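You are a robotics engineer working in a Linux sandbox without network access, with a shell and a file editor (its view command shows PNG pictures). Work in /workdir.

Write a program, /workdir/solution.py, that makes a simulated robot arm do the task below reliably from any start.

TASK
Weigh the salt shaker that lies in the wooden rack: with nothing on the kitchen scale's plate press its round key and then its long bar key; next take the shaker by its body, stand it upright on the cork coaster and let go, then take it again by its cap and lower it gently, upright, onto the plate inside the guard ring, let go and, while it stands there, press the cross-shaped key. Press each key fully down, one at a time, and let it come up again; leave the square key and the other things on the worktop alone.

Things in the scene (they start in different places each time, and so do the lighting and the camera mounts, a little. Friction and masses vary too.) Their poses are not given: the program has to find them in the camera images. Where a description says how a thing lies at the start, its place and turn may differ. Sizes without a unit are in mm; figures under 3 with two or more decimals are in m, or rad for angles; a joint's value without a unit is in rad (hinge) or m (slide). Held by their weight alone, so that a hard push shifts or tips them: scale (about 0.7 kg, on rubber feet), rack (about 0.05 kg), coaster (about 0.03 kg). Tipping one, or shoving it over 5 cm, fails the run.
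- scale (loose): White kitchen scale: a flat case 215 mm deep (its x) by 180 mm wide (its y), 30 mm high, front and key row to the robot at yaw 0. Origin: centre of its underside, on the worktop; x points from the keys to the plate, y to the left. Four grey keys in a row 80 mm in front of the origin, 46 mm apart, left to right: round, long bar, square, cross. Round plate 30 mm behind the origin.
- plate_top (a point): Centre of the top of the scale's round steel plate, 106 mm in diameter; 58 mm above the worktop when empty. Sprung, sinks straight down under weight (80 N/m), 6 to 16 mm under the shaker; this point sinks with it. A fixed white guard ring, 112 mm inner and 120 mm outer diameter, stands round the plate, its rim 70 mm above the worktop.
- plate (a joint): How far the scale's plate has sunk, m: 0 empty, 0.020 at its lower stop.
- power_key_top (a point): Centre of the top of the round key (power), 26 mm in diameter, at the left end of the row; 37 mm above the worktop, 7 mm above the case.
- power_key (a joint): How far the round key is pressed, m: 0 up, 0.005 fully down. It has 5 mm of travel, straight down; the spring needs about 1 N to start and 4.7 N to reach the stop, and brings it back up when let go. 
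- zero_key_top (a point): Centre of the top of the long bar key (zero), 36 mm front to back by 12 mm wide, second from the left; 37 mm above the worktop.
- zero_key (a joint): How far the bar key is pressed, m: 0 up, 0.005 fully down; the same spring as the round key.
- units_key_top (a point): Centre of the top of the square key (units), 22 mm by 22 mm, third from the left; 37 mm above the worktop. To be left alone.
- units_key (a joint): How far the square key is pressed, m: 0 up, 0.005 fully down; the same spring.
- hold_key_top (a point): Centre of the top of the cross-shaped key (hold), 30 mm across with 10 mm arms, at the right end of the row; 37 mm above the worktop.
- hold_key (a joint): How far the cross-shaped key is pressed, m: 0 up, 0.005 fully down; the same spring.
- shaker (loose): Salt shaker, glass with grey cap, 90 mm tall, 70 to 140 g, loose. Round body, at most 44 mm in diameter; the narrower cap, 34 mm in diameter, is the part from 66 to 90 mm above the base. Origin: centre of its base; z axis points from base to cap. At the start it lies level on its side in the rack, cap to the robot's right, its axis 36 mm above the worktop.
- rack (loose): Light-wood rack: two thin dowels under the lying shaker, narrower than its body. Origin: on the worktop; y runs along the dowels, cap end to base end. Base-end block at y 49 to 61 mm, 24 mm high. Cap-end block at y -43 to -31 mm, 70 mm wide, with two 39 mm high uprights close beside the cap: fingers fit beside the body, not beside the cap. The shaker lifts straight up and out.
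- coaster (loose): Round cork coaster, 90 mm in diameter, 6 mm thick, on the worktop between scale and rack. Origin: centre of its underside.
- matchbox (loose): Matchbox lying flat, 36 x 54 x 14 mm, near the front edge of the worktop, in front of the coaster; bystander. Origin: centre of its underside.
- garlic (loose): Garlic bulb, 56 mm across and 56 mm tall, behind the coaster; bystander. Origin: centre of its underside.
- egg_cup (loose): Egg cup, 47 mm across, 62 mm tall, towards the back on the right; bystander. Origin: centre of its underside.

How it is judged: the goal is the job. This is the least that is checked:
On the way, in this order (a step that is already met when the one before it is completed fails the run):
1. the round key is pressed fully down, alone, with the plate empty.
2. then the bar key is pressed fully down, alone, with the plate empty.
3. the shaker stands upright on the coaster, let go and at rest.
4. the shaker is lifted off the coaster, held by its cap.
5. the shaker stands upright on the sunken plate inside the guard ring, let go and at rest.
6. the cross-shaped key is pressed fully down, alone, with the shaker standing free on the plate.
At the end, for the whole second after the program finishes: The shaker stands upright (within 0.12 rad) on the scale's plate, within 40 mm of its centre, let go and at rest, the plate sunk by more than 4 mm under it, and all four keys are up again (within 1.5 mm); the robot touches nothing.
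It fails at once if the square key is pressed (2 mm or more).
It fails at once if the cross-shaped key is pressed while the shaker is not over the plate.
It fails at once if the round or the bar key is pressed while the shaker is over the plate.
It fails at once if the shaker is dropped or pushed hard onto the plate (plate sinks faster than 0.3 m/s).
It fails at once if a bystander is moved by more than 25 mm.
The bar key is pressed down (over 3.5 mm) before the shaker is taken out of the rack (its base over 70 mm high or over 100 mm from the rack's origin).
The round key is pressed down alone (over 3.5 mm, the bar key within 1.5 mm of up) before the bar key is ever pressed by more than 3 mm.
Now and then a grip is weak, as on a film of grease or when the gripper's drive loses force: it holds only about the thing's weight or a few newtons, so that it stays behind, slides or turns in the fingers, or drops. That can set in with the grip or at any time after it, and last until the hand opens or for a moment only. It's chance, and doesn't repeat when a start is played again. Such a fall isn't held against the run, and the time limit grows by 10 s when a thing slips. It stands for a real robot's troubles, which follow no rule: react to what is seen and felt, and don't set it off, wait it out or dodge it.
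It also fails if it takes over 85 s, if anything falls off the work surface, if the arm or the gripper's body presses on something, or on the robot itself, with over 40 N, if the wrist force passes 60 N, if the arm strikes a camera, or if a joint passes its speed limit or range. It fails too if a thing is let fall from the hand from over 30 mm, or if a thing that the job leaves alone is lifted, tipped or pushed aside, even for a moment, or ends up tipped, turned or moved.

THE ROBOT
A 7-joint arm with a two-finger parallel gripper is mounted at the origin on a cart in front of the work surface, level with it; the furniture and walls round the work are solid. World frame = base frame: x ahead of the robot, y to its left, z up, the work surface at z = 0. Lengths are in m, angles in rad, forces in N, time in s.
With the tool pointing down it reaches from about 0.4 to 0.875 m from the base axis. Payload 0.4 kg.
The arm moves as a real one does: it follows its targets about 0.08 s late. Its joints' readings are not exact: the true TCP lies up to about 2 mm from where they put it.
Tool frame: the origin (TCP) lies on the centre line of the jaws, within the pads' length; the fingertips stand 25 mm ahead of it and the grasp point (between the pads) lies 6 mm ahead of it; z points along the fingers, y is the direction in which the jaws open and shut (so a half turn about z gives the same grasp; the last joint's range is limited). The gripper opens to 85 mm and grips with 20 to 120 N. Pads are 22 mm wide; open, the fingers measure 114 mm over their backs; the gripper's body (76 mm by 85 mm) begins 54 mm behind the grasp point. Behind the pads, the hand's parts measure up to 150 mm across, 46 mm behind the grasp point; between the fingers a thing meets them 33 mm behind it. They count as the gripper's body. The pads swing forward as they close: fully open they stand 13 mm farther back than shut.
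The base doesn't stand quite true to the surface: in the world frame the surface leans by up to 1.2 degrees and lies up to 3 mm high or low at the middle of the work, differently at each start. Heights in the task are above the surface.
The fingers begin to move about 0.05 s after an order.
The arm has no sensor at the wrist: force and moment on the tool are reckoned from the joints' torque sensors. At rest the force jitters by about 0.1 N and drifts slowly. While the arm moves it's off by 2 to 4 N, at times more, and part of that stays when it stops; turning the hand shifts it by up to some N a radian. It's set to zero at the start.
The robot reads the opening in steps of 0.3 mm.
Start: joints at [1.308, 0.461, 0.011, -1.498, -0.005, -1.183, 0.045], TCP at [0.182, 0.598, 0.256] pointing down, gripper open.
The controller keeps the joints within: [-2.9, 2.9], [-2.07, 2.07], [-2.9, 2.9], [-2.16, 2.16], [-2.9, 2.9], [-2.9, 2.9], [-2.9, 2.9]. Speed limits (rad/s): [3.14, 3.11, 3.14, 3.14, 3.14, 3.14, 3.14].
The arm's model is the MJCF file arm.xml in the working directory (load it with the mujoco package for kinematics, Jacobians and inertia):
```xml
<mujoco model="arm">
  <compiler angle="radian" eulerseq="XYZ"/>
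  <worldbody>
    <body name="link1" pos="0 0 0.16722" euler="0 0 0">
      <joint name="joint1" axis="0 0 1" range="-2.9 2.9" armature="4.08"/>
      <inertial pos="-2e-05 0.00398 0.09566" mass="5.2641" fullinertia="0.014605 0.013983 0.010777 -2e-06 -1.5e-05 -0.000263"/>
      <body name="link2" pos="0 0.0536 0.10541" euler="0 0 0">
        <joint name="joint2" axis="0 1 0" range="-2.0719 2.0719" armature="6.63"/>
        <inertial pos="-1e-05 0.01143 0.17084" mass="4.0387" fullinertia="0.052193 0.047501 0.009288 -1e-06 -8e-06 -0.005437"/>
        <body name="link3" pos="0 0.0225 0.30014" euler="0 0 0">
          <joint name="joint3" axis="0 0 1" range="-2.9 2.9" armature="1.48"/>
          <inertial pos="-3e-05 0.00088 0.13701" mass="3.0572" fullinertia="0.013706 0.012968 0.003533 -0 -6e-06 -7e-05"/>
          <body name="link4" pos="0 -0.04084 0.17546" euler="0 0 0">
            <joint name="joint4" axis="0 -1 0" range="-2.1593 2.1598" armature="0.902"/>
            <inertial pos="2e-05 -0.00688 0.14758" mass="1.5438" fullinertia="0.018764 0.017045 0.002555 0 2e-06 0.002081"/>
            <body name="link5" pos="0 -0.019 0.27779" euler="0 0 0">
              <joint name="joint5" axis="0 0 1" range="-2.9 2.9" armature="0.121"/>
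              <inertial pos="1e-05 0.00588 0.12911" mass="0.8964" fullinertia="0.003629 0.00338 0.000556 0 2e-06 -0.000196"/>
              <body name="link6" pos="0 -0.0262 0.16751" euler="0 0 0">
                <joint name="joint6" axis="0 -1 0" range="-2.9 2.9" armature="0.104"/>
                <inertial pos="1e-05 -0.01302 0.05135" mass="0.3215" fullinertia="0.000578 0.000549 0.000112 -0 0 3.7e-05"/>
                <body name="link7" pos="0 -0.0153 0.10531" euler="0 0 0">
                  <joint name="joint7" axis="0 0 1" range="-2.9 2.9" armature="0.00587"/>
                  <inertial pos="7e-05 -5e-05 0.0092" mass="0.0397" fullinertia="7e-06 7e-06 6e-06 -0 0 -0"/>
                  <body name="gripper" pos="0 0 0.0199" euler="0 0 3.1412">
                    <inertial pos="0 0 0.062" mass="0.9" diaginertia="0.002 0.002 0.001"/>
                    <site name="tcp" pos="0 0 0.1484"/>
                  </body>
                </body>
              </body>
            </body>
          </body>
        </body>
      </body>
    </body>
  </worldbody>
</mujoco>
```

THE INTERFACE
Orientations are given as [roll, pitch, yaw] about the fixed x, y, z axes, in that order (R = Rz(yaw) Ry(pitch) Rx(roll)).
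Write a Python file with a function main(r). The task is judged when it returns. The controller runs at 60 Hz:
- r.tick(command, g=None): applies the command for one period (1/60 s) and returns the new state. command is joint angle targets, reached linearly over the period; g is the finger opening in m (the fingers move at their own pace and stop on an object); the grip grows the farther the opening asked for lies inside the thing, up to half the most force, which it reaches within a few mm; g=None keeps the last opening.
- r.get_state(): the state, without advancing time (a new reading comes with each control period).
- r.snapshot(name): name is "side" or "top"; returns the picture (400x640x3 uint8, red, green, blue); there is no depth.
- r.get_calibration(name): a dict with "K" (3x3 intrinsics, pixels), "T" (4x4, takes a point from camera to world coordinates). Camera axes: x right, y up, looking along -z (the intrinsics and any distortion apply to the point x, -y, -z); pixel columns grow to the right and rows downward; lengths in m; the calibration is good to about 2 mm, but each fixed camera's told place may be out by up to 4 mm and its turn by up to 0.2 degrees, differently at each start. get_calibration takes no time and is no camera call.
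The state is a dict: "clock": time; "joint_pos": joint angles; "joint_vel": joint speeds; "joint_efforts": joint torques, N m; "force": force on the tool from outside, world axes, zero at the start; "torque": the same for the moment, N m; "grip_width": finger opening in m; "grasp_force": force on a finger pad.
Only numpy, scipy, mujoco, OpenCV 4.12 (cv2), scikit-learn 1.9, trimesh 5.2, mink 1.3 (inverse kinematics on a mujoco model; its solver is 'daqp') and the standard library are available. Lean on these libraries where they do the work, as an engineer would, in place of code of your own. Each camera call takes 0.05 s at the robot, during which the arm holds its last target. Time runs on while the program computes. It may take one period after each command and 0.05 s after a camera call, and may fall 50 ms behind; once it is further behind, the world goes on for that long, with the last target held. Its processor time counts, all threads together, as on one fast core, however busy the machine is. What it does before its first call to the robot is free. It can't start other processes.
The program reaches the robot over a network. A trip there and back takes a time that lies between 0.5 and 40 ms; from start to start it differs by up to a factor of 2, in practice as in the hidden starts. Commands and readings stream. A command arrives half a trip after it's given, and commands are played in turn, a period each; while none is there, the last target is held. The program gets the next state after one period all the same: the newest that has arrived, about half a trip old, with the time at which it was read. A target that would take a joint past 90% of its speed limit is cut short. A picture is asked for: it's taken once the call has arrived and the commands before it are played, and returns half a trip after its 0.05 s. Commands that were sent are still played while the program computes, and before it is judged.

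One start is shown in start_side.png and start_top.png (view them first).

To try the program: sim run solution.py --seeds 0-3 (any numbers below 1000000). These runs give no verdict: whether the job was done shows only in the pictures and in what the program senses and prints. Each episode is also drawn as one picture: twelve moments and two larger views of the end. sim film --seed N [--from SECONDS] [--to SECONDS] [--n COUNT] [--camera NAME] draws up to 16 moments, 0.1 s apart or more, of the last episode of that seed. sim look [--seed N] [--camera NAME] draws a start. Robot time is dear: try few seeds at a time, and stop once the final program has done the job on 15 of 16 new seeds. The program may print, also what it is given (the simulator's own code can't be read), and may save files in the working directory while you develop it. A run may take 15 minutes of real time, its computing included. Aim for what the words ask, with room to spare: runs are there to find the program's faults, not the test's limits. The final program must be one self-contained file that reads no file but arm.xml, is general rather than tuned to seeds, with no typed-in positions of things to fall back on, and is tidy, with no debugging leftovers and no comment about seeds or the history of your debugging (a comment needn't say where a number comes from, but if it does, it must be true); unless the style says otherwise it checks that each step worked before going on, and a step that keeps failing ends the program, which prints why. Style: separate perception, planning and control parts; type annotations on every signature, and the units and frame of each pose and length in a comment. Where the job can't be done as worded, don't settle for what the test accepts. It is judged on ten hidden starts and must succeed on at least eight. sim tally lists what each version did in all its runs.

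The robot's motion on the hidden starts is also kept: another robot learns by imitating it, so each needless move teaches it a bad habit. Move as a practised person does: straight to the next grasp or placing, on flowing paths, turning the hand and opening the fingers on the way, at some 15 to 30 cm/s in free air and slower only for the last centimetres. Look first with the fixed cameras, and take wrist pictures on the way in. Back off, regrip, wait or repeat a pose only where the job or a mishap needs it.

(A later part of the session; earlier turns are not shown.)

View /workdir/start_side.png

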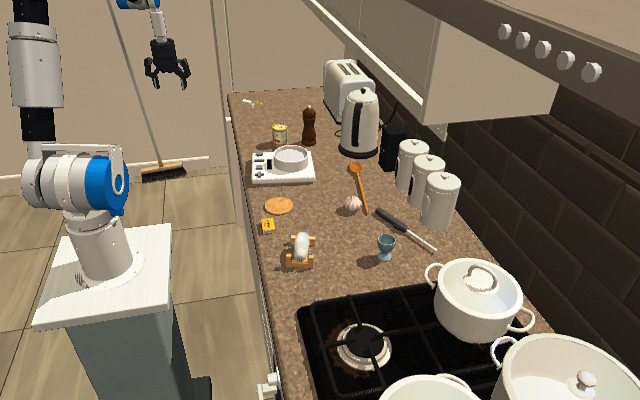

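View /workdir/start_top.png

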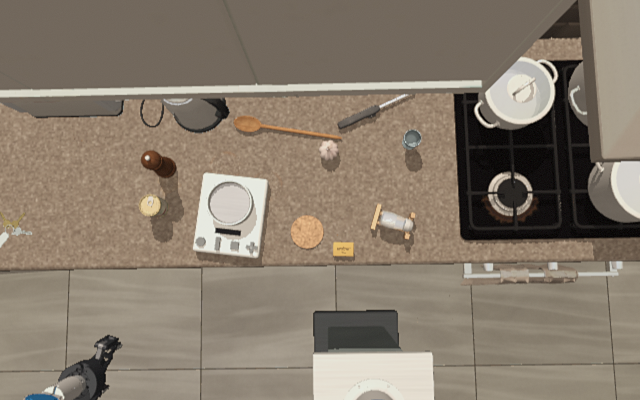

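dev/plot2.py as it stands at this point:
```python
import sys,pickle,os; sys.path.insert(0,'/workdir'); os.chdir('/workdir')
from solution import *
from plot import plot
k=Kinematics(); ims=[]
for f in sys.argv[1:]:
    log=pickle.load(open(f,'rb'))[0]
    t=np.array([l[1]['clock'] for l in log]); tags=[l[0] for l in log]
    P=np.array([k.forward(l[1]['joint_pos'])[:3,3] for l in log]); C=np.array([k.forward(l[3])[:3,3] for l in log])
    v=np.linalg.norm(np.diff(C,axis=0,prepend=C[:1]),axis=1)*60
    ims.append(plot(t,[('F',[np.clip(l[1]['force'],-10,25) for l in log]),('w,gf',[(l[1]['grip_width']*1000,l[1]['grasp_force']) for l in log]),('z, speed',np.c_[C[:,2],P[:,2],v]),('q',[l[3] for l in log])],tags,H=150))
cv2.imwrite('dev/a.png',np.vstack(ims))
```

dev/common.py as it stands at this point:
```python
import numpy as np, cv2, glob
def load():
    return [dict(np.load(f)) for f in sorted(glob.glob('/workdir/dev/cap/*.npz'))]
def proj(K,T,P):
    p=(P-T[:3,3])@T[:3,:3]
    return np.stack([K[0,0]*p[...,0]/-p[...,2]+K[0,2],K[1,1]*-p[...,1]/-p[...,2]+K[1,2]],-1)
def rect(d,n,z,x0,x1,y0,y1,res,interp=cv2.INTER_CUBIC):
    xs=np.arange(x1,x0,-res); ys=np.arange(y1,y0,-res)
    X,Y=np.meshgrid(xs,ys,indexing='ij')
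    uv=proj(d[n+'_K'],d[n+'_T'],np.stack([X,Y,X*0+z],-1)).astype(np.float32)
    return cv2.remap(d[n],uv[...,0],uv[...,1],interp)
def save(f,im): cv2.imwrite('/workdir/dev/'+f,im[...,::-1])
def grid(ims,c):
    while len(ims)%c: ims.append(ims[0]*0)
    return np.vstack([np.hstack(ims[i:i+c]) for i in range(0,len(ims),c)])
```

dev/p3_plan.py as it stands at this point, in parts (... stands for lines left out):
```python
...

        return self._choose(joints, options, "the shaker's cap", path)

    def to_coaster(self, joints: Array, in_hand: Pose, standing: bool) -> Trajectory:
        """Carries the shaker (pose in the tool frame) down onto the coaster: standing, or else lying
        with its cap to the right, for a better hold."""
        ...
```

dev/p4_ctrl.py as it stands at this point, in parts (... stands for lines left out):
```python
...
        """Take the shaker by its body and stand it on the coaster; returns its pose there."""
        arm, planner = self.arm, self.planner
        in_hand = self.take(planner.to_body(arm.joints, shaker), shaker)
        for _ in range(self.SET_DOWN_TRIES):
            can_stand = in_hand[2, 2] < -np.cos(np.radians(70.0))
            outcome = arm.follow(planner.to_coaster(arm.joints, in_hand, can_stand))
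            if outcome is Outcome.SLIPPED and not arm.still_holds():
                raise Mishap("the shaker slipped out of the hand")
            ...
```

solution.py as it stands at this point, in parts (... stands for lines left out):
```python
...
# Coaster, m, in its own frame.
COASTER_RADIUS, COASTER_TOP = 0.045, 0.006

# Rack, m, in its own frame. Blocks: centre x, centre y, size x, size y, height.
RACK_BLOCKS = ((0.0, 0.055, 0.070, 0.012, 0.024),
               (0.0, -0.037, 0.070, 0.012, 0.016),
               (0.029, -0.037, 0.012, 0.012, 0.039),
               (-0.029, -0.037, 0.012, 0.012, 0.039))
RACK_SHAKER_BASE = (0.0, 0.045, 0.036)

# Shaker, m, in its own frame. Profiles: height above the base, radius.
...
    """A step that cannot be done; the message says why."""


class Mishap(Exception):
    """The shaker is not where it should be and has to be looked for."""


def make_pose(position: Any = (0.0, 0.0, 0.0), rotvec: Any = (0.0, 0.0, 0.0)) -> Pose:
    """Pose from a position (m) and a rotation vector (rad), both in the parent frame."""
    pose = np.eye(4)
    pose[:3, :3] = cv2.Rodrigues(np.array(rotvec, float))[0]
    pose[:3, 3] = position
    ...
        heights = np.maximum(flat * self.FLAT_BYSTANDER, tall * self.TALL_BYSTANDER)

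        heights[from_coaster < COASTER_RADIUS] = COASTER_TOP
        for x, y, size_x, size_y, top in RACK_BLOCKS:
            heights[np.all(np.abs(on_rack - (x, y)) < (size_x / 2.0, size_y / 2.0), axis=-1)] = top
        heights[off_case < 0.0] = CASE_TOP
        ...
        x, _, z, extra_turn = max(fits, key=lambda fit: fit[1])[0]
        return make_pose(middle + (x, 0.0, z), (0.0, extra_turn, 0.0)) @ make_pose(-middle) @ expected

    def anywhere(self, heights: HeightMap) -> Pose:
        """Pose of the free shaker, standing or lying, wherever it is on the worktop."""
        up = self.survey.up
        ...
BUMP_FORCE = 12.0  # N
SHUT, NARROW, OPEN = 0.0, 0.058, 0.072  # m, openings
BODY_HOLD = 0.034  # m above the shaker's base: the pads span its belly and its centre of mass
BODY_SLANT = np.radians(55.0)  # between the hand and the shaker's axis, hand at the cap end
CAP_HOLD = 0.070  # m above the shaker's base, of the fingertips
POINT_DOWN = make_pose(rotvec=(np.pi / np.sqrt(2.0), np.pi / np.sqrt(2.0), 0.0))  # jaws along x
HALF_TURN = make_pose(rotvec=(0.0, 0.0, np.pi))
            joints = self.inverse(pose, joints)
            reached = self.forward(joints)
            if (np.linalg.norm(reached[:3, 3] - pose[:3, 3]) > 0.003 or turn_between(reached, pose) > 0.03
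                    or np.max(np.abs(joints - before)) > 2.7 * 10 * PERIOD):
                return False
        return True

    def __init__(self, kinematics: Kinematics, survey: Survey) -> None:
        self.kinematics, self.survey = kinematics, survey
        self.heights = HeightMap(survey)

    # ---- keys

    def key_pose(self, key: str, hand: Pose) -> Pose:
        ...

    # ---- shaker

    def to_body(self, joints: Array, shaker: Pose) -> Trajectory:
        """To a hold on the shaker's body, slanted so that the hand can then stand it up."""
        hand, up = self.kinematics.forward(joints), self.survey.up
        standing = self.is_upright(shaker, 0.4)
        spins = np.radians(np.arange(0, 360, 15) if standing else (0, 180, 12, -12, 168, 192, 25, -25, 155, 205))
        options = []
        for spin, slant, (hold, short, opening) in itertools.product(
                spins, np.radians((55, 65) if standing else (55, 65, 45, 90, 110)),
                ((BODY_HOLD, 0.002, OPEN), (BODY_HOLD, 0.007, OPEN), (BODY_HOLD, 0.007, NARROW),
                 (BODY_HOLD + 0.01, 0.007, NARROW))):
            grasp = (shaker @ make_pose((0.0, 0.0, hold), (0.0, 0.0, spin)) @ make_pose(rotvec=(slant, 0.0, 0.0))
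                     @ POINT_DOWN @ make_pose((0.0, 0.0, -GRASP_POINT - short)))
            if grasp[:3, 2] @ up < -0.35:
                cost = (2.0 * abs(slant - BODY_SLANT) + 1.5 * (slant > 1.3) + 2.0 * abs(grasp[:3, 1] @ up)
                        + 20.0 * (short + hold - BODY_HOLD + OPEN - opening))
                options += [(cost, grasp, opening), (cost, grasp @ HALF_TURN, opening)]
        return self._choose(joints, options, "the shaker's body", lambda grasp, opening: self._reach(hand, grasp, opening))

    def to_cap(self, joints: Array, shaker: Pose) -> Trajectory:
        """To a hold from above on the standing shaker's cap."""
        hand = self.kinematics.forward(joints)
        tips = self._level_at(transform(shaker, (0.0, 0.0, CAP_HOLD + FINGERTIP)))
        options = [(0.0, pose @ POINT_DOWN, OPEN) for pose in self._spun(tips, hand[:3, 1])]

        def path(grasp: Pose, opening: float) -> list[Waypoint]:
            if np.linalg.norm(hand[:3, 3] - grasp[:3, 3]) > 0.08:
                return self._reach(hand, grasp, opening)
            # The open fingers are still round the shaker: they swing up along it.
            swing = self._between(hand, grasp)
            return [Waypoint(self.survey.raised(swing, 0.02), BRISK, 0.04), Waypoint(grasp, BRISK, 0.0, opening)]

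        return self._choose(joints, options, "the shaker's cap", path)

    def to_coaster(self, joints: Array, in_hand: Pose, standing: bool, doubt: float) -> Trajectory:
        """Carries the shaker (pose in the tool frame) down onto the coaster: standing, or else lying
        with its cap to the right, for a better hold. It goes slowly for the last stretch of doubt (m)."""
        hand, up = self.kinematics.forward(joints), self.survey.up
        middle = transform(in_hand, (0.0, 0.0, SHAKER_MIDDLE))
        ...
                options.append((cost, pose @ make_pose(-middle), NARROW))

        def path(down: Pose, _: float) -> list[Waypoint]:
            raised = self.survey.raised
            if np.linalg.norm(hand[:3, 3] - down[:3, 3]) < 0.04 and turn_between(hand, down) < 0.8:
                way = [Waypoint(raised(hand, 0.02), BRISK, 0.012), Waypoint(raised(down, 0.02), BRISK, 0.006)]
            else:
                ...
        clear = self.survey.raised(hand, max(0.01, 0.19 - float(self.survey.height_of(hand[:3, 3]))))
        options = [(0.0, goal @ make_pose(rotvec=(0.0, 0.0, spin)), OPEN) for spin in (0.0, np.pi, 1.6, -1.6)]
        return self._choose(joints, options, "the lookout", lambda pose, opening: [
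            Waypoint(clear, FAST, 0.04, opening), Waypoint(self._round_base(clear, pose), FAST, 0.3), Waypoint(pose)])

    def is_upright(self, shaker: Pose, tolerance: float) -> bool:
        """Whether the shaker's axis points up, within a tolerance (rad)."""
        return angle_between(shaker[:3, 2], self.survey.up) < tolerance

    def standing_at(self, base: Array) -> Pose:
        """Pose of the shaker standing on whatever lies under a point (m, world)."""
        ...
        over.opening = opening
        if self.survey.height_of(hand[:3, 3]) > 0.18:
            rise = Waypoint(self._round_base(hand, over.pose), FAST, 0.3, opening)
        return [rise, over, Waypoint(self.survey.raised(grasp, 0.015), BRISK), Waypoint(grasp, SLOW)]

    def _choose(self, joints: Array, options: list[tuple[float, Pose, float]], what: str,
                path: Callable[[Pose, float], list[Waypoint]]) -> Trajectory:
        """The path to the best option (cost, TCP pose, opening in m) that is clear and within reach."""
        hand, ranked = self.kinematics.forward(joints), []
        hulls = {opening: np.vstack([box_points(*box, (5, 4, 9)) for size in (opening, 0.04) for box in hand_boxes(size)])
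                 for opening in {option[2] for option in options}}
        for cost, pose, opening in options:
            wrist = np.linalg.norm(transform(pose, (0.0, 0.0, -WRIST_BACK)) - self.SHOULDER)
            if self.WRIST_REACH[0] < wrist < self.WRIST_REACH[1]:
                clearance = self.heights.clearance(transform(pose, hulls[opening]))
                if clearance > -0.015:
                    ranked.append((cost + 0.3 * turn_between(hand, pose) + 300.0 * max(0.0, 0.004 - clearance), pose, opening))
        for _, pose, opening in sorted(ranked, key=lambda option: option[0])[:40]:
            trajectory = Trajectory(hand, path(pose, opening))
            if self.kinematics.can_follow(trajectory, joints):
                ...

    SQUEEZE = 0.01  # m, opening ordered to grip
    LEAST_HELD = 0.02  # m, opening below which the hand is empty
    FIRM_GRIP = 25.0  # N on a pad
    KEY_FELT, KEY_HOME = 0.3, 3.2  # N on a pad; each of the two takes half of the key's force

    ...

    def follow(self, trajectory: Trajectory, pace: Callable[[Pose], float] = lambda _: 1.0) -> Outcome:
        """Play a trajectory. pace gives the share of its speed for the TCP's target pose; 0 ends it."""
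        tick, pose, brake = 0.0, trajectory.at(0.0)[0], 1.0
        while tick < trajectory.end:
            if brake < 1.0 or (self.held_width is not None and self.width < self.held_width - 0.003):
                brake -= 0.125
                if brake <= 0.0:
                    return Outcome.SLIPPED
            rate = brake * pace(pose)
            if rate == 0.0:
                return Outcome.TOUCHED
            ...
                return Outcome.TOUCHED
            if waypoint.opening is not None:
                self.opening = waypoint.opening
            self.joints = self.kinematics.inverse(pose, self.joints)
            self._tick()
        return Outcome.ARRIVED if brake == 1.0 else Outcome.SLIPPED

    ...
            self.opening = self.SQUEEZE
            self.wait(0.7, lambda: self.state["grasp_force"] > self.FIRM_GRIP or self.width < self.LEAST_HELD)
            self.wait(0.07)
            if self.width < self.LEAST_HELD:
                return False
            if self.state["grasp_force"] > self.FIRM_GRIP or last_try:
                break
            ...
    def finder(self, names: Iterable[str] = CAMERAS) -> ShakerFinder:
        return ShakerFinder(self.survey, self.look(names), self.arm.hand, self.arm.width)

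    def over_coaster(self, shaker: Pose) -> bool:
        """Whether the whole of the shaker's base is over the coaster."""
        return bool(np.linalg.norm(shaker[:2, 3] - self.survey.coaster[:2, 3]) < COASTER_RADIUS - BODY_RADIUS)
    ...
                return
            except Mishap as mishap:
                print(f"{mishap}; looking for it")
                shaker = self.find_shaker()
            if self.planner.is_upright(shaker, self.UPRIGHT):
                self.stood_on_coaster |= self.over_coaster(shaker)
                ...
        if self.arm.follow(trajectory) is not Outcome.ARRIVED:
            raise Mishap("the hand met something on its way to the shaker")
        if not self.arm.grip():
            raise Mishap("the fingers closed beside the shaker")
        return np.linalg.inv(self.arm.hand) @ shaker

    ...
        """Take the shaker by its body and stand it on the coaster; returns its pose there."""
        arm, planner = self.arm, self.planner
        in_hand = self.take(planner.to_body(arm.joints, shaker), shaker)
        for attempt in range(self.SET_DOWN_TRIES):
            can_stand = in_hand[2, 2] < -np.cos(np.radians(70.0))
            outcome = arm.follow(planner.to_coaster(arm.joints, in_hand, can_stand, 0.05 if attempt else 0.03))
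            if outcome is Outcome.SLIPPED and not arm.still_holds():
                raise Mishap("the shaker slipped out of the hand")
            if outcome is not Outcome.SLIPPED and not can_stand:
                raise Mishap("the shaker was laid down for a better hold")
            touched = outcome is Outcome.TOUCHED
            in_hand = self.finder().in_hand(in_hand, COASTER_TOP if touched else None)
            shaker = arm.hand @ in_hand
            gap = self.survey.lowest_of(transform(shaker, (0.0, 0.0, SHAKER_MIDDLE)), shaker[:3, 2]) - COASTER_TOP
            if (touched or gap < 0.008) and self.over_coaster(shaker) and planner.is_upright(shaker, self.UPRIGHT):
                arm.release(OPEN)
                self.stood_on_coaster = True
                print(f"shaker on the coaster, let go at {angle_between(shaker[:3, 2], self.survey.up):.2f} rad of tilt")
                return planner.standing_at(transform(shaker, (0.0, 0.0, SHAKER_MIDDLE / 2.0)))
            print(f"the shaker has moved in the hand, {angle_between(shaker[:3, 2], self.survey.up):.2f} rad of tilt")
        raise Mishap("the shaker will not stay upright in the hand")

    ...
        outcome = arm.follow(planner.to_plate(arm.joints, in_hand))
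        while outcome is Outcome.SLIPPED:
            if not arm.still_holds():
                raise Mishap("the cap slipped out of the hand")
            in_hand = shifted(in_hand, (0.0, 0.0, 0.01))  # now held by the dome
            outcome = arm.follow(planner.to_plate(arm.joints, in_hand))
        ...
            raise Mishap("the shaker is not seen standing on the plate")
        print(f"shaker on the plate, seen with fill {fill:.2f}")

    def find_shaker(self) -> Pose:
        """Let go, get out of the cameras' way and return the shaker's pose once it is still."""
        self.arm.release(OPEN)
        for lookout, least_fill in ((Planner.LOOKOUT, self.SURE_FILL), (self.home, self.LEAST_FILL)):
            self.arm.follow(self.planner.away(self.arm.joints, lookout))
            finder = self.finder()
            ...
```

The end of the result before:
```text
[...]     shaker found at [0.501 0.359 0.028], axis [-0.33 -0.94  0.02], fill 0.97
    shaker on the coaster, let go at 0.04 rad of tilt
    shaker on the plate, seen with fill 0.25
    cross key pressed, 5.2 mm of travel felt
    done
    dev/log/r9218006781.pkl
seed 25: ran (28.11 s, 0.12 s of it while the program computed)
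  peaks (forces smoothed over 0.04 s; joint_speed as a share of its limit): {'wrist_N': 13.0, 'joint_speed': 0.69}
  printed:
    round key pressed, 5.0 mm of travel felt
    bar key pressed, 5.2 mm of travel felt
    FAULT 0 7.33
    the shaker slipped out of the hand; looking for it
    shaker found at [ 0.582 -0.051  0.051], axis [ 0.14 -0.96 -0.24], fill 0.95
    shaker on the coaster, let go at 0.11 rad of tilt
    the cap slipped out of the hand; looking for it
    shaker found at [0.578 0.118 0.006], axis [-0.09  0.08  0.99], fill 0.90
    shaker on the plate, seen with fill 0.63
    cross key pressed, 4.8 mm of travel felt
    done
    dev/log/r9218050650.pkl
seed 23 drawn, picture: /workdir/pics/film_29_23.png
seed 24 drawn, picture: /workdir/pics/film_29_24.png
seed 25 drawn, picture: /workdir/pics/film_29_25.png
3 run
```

View /workdir/pics/film_29_23.png

```bash
cd /workdir; python dev/plot2.py dev/log/r9218042766.pkl dev/log/r9218050650.pkl; cat > dev/pics.py <<'E'
import sys,pickle,os; sys.path.insert(0,'/workdir'); os.chdir('/workdir')
from solution import *
from common import grid,save
ims=[]
for f in sys.argv[1:]:
    log,pics,cal=pickle.load(open(f,'rb'))
    for n,im,st in pics[2:]:
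        c=Camera(np.array(cal[n]['K']),np.array(cal[n]['T'])).project(np.array([.55,.14,.04])).astype(int)
        o=cv2.resize(im[c[1]-55:c[1]+55,c[0]-125:c[0]+125] if n=='top' else im[c[1]-85:c[1]+85,c[0]-70:c[0]+70],None,fx=300/(110 if n=='top' else 170),fy=300/(110 if n=='top' else 170),interpolation=cv2.INTER_CUBIC)
        cv2.putText(o,'%.1f'%st['clock'],(2,14),0,.5,(255,255,0))
        if n=='top': top=o; continue
        if top is not None and (not ims or st['clock']!=last): ims.append(np.hstack([top,o]))
        top=None; last=st['clock']
save('b.png',grid(ims,2))
E
python dev/pics.py dev/log/r9218042766.pkl dev/log/r9218050650.pkl
```

View /workdir/dev/a.png

View /workdir/dev/b.png

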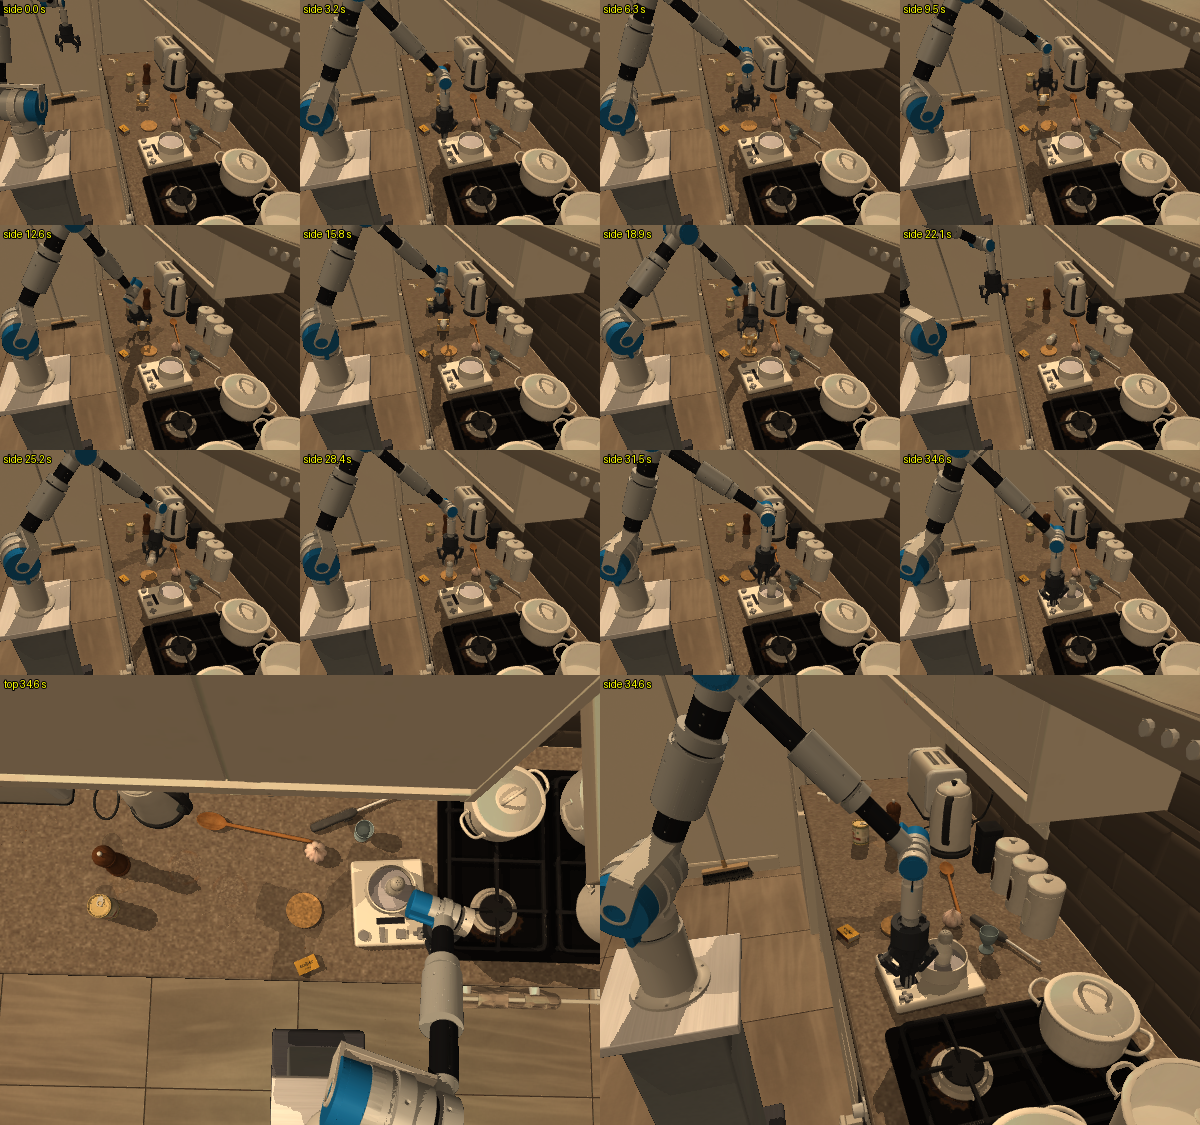

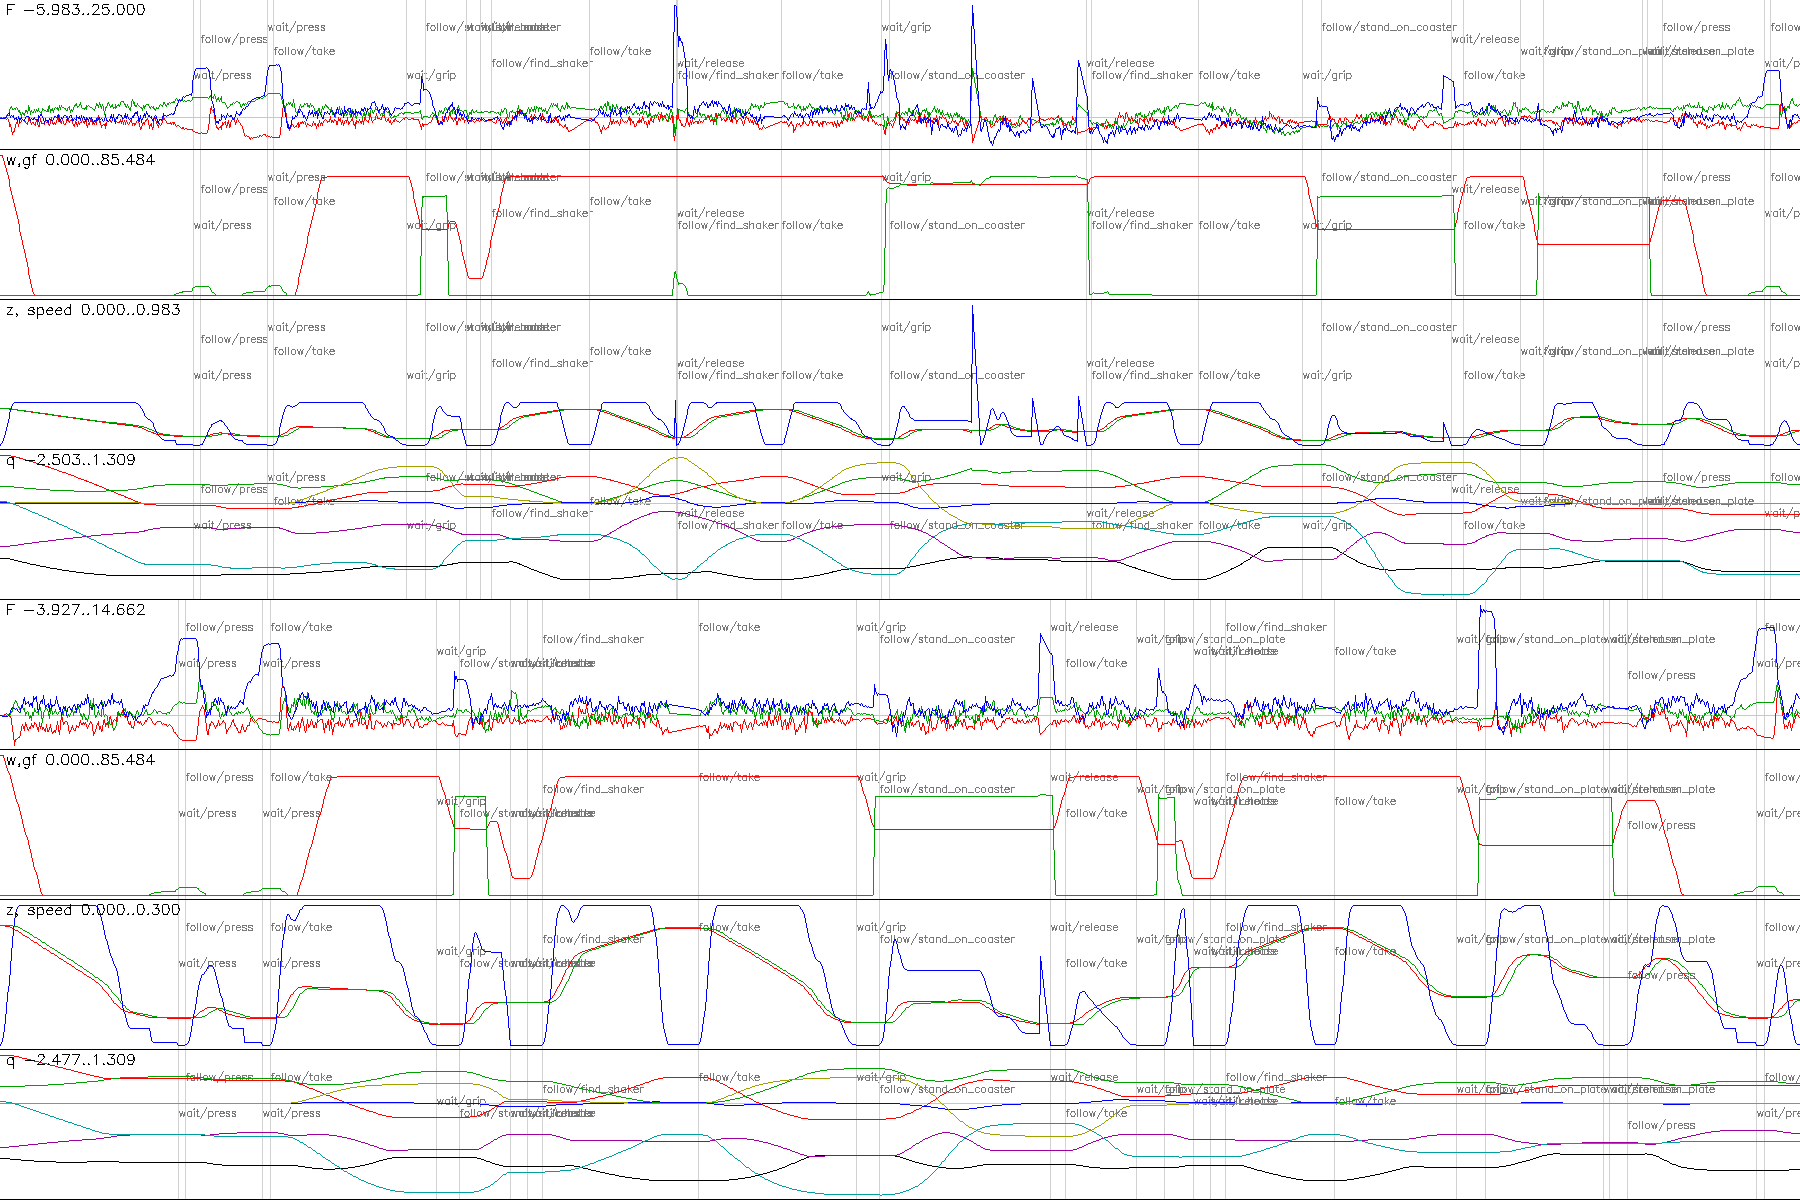

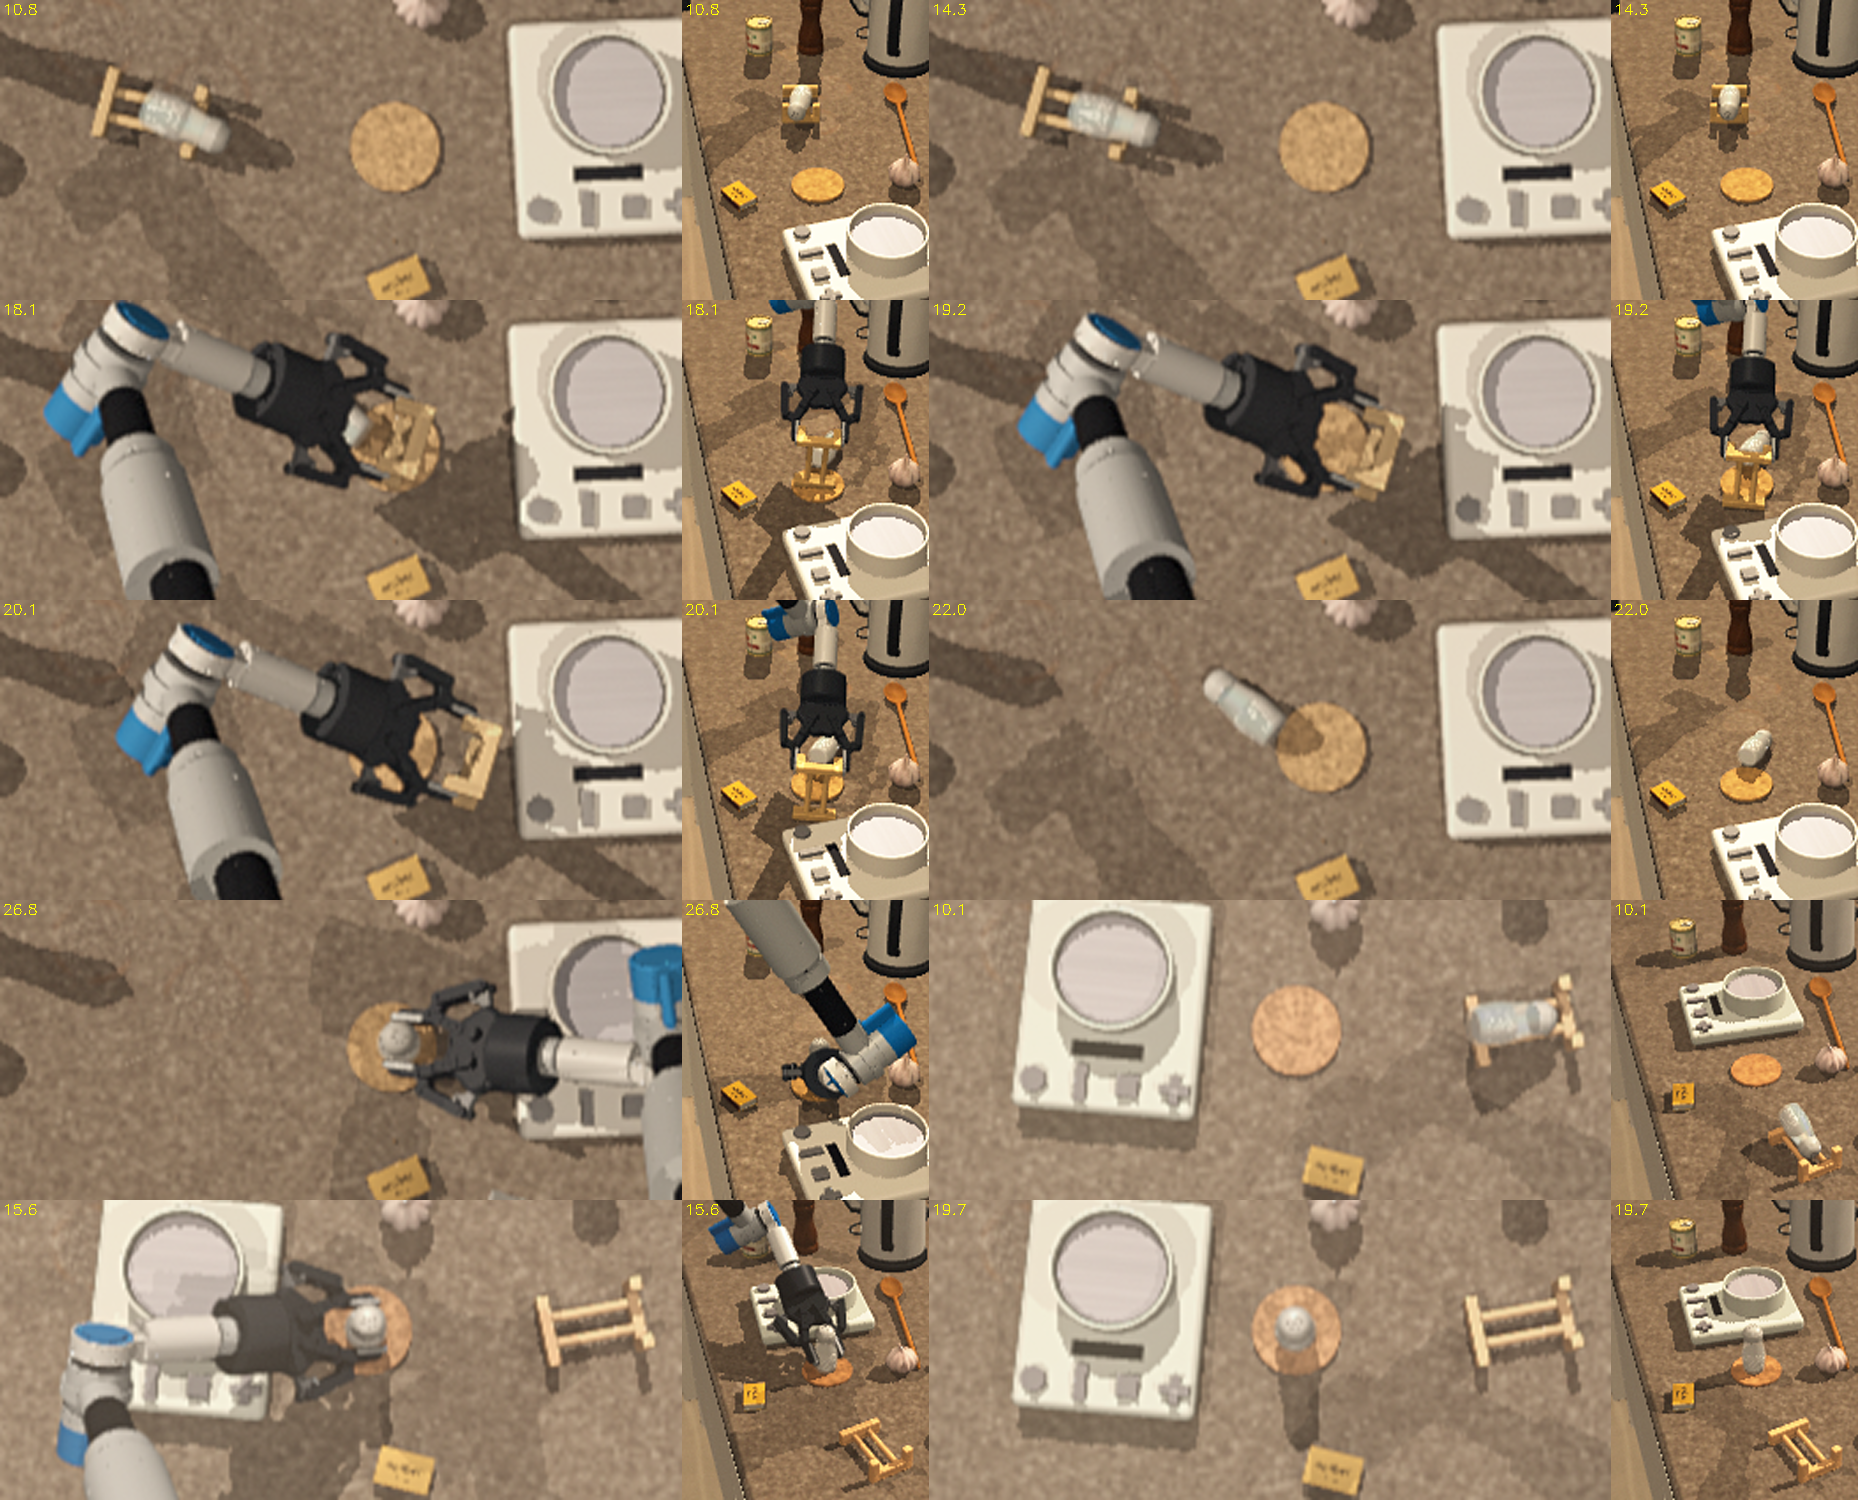

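```bash
cd /workdir; python - <<'E'
s=open('solution.py').read()
def rep(a,b,n=1):
    global s
    assert s.count(a)>=1,a
    s=s.replace(a,b)
def between(a,b,new):
    global s
    i=s.index(a); j=s.index(b,i); s=s[:i]+new+s[j:]
rep("RACK_SHAKER_BASE = (","RACK_DOWELS = ((0.013, 0.009, 0.008, 0.080, 0.019), (-0.013, 0.009, 0.008, 0.080, 0.019))\nRACK_SHAKER_BASE = (")
rep("Blocks: centre x","Blocks and dowels: centre x")
rep("for x, y, size_x, size_y, top in RACK_BLOCKS:","for x, y, size_x, size_y, top in RACK_DOWELS + RACK_BLOCKS:")
between("    def to_body(","    def to_cap(",'''    def to_body(self, joints: Array, shaker: Pose) -> Trajectory:
        """To a hold on the shaker's body, slanted so that the hand can then stand it up. A fallen
        shaker may leave room only for a poorer hold: nearer an end, shallower or less slanted."""
        hand, up = self.kinematics.forward(joints), self.survey.up
        if self.is_upright(shaker, 0.4):
            choices = (np.arange(0, 360, 15), (55, 65), (BODY_HOLD, 0.044), (0.002,), (OPEN,))
        elif self.wary:
            choices = ((0, 180, 15, -15, 165, 195), (55, 66, 90, 115), (BODY_HOLD, 0.024, 0.044, 0.014, 0.056, 0.074),
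                       (0.002, 0.007, 0.012), (OPEN, NARROW))
        else:
            choices = ((0, 180), (55, 66), (BODY_HOLD,), (0.002, 0.007), (OPEN,))
        options = []
        for spin, slant, hold, short, opening in itertools.product(*choices):  # degrees, degrees, m, m, m
            grasp = (shaker @ make_pose((0.0, 0.0, hold), (0.0, 0.0, np.radians(spin)))
                     @ make_pose(rotvec=(np.radians(slant), 0.0, 0.0)) @ POINT_DOWN
                     @ make_pose((0.0, 0.0, -GRASP_POINT - short)))
            meets_palm = transform(np.linalg.inv(grasp) @ shaker, (0.0, 0.0, 0.076))[2] < -0.022
            if grasp[:3, 2] @ up < -0.35 and not meets_palm:
                needs_second_hold = slant > 70 or hold < 0.02
                cost = (0.02 * (slant - 55) + 1.5 * needs_second_hold + 2.0 * abs(grasp[:3, 1] @ up)
                        + 40.0 * (short + abs(hold - BODY_HOLD)) + 20.0 * (OPEN - opening))
                options += [(cost, grasp, opening), (cost, grasp @ HALF_TURN, opening)]
        return self._choose(joints, options, "the shaker's body", lambda grasp, opening: self._reach(hand, grasp, opening))

''')
rep("BODY_SLANT = np.radians(55.0)  # between the hand and the shaker's axis, hand at the cap end\n","")
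rep('''            if np.linalg.norm(hand[:3, 3] - grasp[:3, 3]) > 0.08:
                return self._reach(hand, grasp, opening)
''','''            if np.linalg.norm(hand[:2, 3] - grasp[:2, 3]) > 0.08:
                return self._reach(hand, grasp, opening)
            if hand[2, 3] > grasp[2, 3] - 0.005:
                return [Waypoint(self.survey.raised(grasp, 0.03), BRISK, 0.006, opening), Waypoint(grasp, 0.1)]
''')
rep('''standing: bool, doubt: float) -> Trajectory:''','''standing: bool) -> Trajectory:''')
rep(" It goes slowly for the last stretch of doubt (m).","")
rep('''            raised = self.survey.raised
            if np.linalg.norm(hand[:3, 3] - down''','''            raised, doubt = self.survey.raised, 0.05 if self.wary else 0.03
            if np.linalg.norm(hand[:3, 3] - down''')
rep("        self.heights = HeightMap(survey)\n","        self.heights = HeightMap(survey)\n        self.wary = False  # set after a mishap: more holds are weighed and the slow stretches are longer\n")
rep('''        return [rise, over, Waypoint(self.survey.raised(grasp, 0.015), BRISK), Waypoint(grasp, SLOW)]''','''        return [rise, over, Waypoint(self.survey.raised(grasp, 0.04 if self.wary else 0.015), BRISK),
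                Waypoint(grasp, SLOW, touch_force=7.0)]''')
rep("for size in (opening, 0.04)","for size in (opening, 2 * BODY_RADIUS)")
rep("if clearance > -0.015:","if clearance > -0.002:")
between("        for cost, pose, opening in options:\n            wrist","        for _, pose, opening in sorted(ranked",'''        costed = [(cost + 0.3 * turn_between(hand, pose), pose, opening) for cost, pose, opening in options]
        for cost, pose, opening in sorted(costed, key=lambda option: option[0]):
            wrist = np.linalg.norm(transform(pose, (0.0, 0.0, -WRIST_BACK)) - self.SHOULDER)
            if len(ranked) < 60 and self.WRIST_REACH[0] < wrist < self.WRIST_REACH[1]:
                clearance = self.heights.clearance(transform(pose, hulls[opening]), self.survey.up)
                if clearance > -0.002:
                    ranked.append((cost + 300.0 * max(0.0, 0.004 - clearance), pose, opening))
''')
rep(", self.survey.up)\n                if clearance",")\n                if clearance")
rep("key=lambda option: option[0])[:40]:","key=lambda option: option[0]):")
rep("> 2.7 * 10 * PERIOD","> 0.8")
rep("    FIRM_GRIP = 25.0","    MOST_HELD = 0.048  # m, opening above which it is not the shaker that is held\n    JOINT_SPEED = 2.3  # rad/s\n    FIRM_GRIP = 25.0")
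rep("tick, pose, brake = 0.0, trajectory.at(0.0)[0], 1.0","tick, pose, brake, top_rate = 0.0, trajectory.at(0.0)[0], 1.0, 1.0")
rep("rate = brake * pace(pose)","rate = brake * min(pace(pose), top_rate)")
rep('''            self.joints = self.kinematics.inverse(pose, self.joints)
''','''            before, self.joints = self.joints, self.kinematics.inverse(pose, self.joints)
            top_rate = float(np.clip(rate * self.JOINT_SPEED * PERIOD / (np.abs(self.joints - before).max() + 1e-9), 0.2, 1.0))
''')
rep("            if self.width < self.LEAST_HELD:\n                return False","            if not self.LEAST_HELD < self.width < self.MOST_HELD:\n                return False")
rep("the fingers closed beside the shaker","the fingers did not close on the shaker")
rep("in_hand, can_stand, 0.05 if attempt else 0.03))","in_hand, can_stand))")
rep("for attempt in range(self.SET_DOWN_TRIES)","for _ in range(self.SET_DOWN_TRIES)")
rep('''            can_stand = in_hand[2, 2] < -np.cos(np.radians(70.0))
            outcome = arm.follow(planner.to_coaster(arm.joints, in_hand, can_stand))
''','''            try:
                trajectory, can_stand = planner.to_coaster(arm.joints, in_hand, standing=True), True
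            except JobError:
                trajectory, can_stand = planner.to_coaster(arm.joints, in_hand, standing=False), False
            outcome = arm.follow(trajectory)
''')
rep('''            in_hand = self.finder().in_hand(in_hand, COASTER_TOP if touched else None)
''','''            in_hand = self.finder(self.cameras_past_hand()).in_hand(in_hand, COASTER_TOP if touched else None)
''')
rep('''            print(f"the shaker has moved''','''            planner.wary = True
            print(f"the shaker has moved''')
rep('''    def over_coaster(''','''    def cameras_past_hand(self) -> list[str]:
        """The cameras that do not look at the fingers from behind the hand."""
        hand = self.arm.hand
        return [name for name, camera in self.told.items()
                if angle_between(unit(hand[:3, 3] - camera.pose[:3, 3]), hand[:3, 2]) > 0.6] or list(CAMERAS)

    def over_coaster(''')
rep('''    def anywhere(''','''    def standing_near(self, expected: Pose) -> Pose:
        """Pose of the shaker, taken to stand at the same height close to a pose."""
        middle = transform(expected, (0.0, 0.0, SHAKER_MIDDLE))

        def score(offsets: Array) -> Array:  # x and y, m, world
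            return self._score(middle + np.pad(offsets, ((0, 0), (0, 1))), np.tile(expected[:3, 2], (len(offsets), 1)))[0]

        return shifted(expected, (*maximise(score, np.zeros(2), np.full(2, 0.008), 5, 48)[0], 0.0))

    def anywhere(''')
rep('''class Mishap(Exception):
    """The shaker is not where it should be and has to be looked for."""
''','''class Mishap(Exception):
    """The shaker is not where it should be and has to be looked for."""

    def __init__(self, message: str, may_stand_at: Pose | None = None) -> None:
        super().__init__(message)
        self.may_stand_at = may_stand_at
''')
rep('''raise Mishap("the cap slipped out of the hand")''','''raise Mishap("the cap slipped out of the hand", shaker)''')
rep("shaker = self.find_shaker()","shaker = self.find_shaker(mishap.may_stand_at)")
rep('''    def find_shaker(self) -> Pose:
        """Let go, get out of the cameras' way and return the shaker's pose once it is still."""
        self.arm.release(OPEN)
''','''    def find_shaker(self, may_stand_at: Pose | None) -> Pose:
        """Let go and return the shaker's pose once it is still. Unless a glance shows it standing at
        the pose given, the hand first gets out of the cameras' way."""
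        self.arm.release(OPEN)
        self.planner.wary = True
        if may_stand_at is not None:
            glance = self.finder(["side"])
            shaker = glance.standing_near(may_stand_at)
            if min(glance.fill(shaker), self.finder(["side"]).fill(shaker)) > self.SURE_FILL:
                print("the shaker has stayed behind, standing")
                return shaker
''')
rep('''        self.arm.release(OPEN)
        self.planner.wary''','''        self.arm.release(max(OPEN, self.arm.width + 0.01))
        self.planner.wary''')
rep("Waypoint(clear, FAST, 0.04, opening), Waypoint(self._round_base(clear, pose), FAST, 0.3), Waypoint(pose)])","Waypoint(clear, FAST, 0.04), Waypoint(self._round_base(clear, pose), FAST, 0.3, opening), Waypoint(pose)])")
open('solution.py','w').write(s)
E
cat > dev/replan.py <<'E'
import sys,pickle,os,time; sys.path.insert(0,'/workdir'); os.chdir('/workdir')
from solution import *
from common import load
np.set_printoptions(precision=3,suppress=True,linewidth=200)
k=Kinematics(); q0=np.array([1.308, 0.461, 0.011, -1.498, -0.005, -1.183, 0.045])
def run(tr,q):
    for t in range(0,tr.end+1,3): q=k.inverse(tr.at(t)[0],q)
    return k.inverse(tr.at(tr.end)[0],q,5)
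rng=np.random.default_rng(0)
for d in load()[:6]:
    s=Survey({n:View(d[n],Camera(d[n+'_K'],d[n+'_T'])) for n in CAMERAS}); P=Planner(k,s)
    ql=run(P.away(q0,P.LOOKOUT),q0)
    cases=[('nom',s.shaker_in_rack())]+[('rack%+d'%(o*1000),s.shaker_in_rack()@make_pose((0,0,o))) for o in(0,.01,.02,.03,.04,.05)]
    for i in range(8):
        a=i*np.pi/4; p=(s.rack[:3,3]+s.coaster[:3,3])/2+[rng.uniform(-.09,.05),0,.022]
        cases.append(('table%d'%(i*45),shaker_pose(p,np.array([np.cos(a),np.sin(a),0]))))
    for i in range(4):
        a=i*np.pi/2+.3; cases.append(('ring%d'%i,shaker_pose(transform(s.scale,(PLATE_X+.006,.005,.068)),np.array([np.cos(a),np.sin(a),0]))))
    o=[]
    for n,sh in cases:
        P.wary=n!='nom'; t=time.process_time()
        try:
            tr=P.to_body(ql,sh); t=time.process_time()-t; q=run(tr,ql); G=k.forward(q); ih=np.linalg.inv(G)@sh; gp=transform(np.linalg.inv(ih),(0,0,GRASP_POINT))
            try: P.to_coaster(q,ih,True); m='stand'
            except JobError: P.to_coaster(q,ih,False); m='LAY'
            o.append('%s: h%d s%d sl%d %s %.1fs'%(n,gp[2]*1000,np.hypot(*gp[:2])*1000,np.degrees(np.arccos(-ih[2,2])),m,t))
        except JobError as e: o.append(n+' FAIL '+str(e)[-12:])
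    print(' | '.join(o),'\n')
E
python dev/replan.py
```

```text
nom: h35 s1 sl54 stand 0.0s | rack+0: h35 s1 sl55 stand 0.3s | rack+10: h35 s1 sl55 stand 0.3s | rack+20: h35 s1 sl55 stand 0.3s | rack+30: h25 s1 sl55 stand 0.4s | rack+40: h75 s1 sl55 stand 0.4s | rack+50: h60 s5 sl55 stand 0.4s | table0: h35 s1 sl55 stand 0.3s | table45: h35 s1 sl55 stand 0.3s | table90: h35 s1 sl55 stand 0.3s | table135: h35 s1 sl55 stand 0.3s | table180: h35 s1 sl55 stand 0.3s | table225: h35 s1 sl54 stand 0.3s | table270: h35 s1 sl55 stand 0.3s | table315: h35 s1 sl55 stand 0.3s | ring0: h35 s1 sl55 stand 0.3s | ring1: h35 s1 sl54 stand 0.3s | ring2: h40 s9 sl55 stand 0.3s | ring3: h40 s9 sl55 stand 0.3s 

nom: h35 s1 sl54 stand 0.0s | rack+0: h35 s1 sl54 stand 0.3s | rack+10: h35 s1 sl54 stand 0.3s | rack+20: h35 s1 sl54 stand 0.3s | rack+30: h25 s1 sl54 stand 0.3s | rack+40: h75 s1 sl55 stand 0.4s | rack+50: h60 s5 sl55 stand 0.3s | table0: h35 s1 sl55 stand 0.3s | table45: h34 s1 sl66 stand 0.3s | table90: h35 s1 sl55 stand 0.3s | table135: h62 s9 sl55 stand 0.3s | table180: h36 s6 sl66 stand 0.3s | table225: h13 s2 sl89 LAY 0.3s | table270: h35 s1 sl55 stand 0.3s | table315: h38 s10 sl65 stand 0.3s | ring0: h35 s1 sl55 stand 0.3s | ring1: h38 s5 sl54 stand 0.3s | ring2: h44 s1 sl66 stand 0.3s | ring3: h48 s5 sl55 stand 0.3s 

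nom: h35 s1 sl55 stand 0.0s | rack+0: h35 s1 sl55 stand 0.3s | rack+10: h35 s1 sl55 stand 0.3s | rack+20: h35 s1 sl55 stand 0.3s | rack+30: h25 s1 sl55 stand 0.4s | rack+40: h75 s1 sl55 stand 0.4s | rack+50: h60 s5 sl54 stand 0.3s | table0: h40 s9 sl55 stand 0.3s | table45: h50 s9 sl55 stand 0.3s | table90: h35 s1 sl55 stand 0.3s | table135: h34 s1 sl66 stand 0.3s | table180: h33 s2 sl89 LAY 0.3s | table225: h38 s10 sl66 stand 0.3s | table270: h35 s1 sl55 stand 0.3s | table315: h35 s1 sl55 stand 0.3s | ring0: h38 s5 sl54 stand 0.3s | ring1: h40 s9 sl55 stand 0.4s | ring2: h40 s9 sl55 stand 0.3s | ring3: h48 s5 sl55 stand 0.3s 

nom: h35 s1 sl55 stand 0.0s | rack+0: h35 s1 sl55 stand 0.3s | rack+10: h35 s1 sl55 stand 0.3s | rack+20: h35 s1 sl55 stand 0.3s | rack+30: h25 s1 sl55 stand 0.3s | rack+40: h75 s1 sl55 stand 0.3s | rack+50: h60 s5 sl55 stand 0.3s | table0: h38 s10 sl66 stand 0.4s | table45: h40 s9 sl55 stand 0.3s | table90: h38 s5 sl55 stand 0.3s | table135: h62 s9 sl54 stand 0.3s | table180: h38 s10 sl66 stand 0.4s | table225: h25 s1 sl54 stand 0.3s | table270: h35 s1 sl55 stand 0.3s | table315: h35 s1 sl55 stand 0.3s | ring0: h38 s5 sl55 stand 0.3s | ring1: h40 s9 sl54 stand 0.4s | ring2: h40 s9 sl55 stand 0.3s | ring3: h40 s9 sl55 stand 0.4s 

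nom: h35 s1 sl55 stand 0.0s | rack+0: h35 s1 sl55 stand 0.3s | rack+10: h35 s1 sl55 stand 0.3s | rack+20: h35 s1 sl55 stand 0.3s | rack+30: h25 s1 sl55 stand 0.4s | rack+40: h75 s1 sl55 stand 0.4s | rack+50: h60 s5 sl55 stand 0.4s | table0: h35 s1 sl55 stand 0.3s | table45: h40 s9 sl55 stand 0.3s | table90: h35 s1 sl55 stand 0.3s | table135: h34 s1 sl66 stand 0.3s | table180: h28 s10 sl66 stand 0.4s | table225: h35 s1 sl54 stand 0.3s | table270: h35 s1 sl55 stand 0.3s | table315: h35 s1 sl55 stand 0.3s | ring0: h35 s1 sl55 stand 0.3s | ring1: h40 s9 sl54 stand 0.3s | ring2: h40 s9 sl55 stand 0.3s | ring3: h40 s9 sl55 stand 0.4s 

nom: h35 s1 sl54 stand 0.0s | rack+0: h35 s1 sl54 stand 0.3s | rack+10: h35 s1 sl54 stand 0.3s | rack+20: h35 s1 sl54 stand 0.3s | rack+30: h25 s1 sl54 stand 0.4s | rack+40: h75 s1 sl55 stand 0.4s | rack+50: h60 s5 sl55 stand 0.3s | table0: h35 s1 sl55 stand 0.3s | table45: h35 s1 sl55 stand 0.3s | table90: h35 s1 sl55 stand 0.3s | table135: h35 s1 sl54 stand 0.3s | table180: h34 s1 sl66 stand 0.3s | table225: h35 s1 sl54 stand 0.3s | table270: h35 s1 sl55 stand 0.3s | table315: h35 s1 sl55 stand 0.3s | ring0: h40 s9 sl55 stand 0.3s | ring1: h40 s9 sl54 stand 0.3s | ring2: h40 s9 sl55 stand 0.3s | ring3: h48 s5 sl55 stand 0.3s
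```

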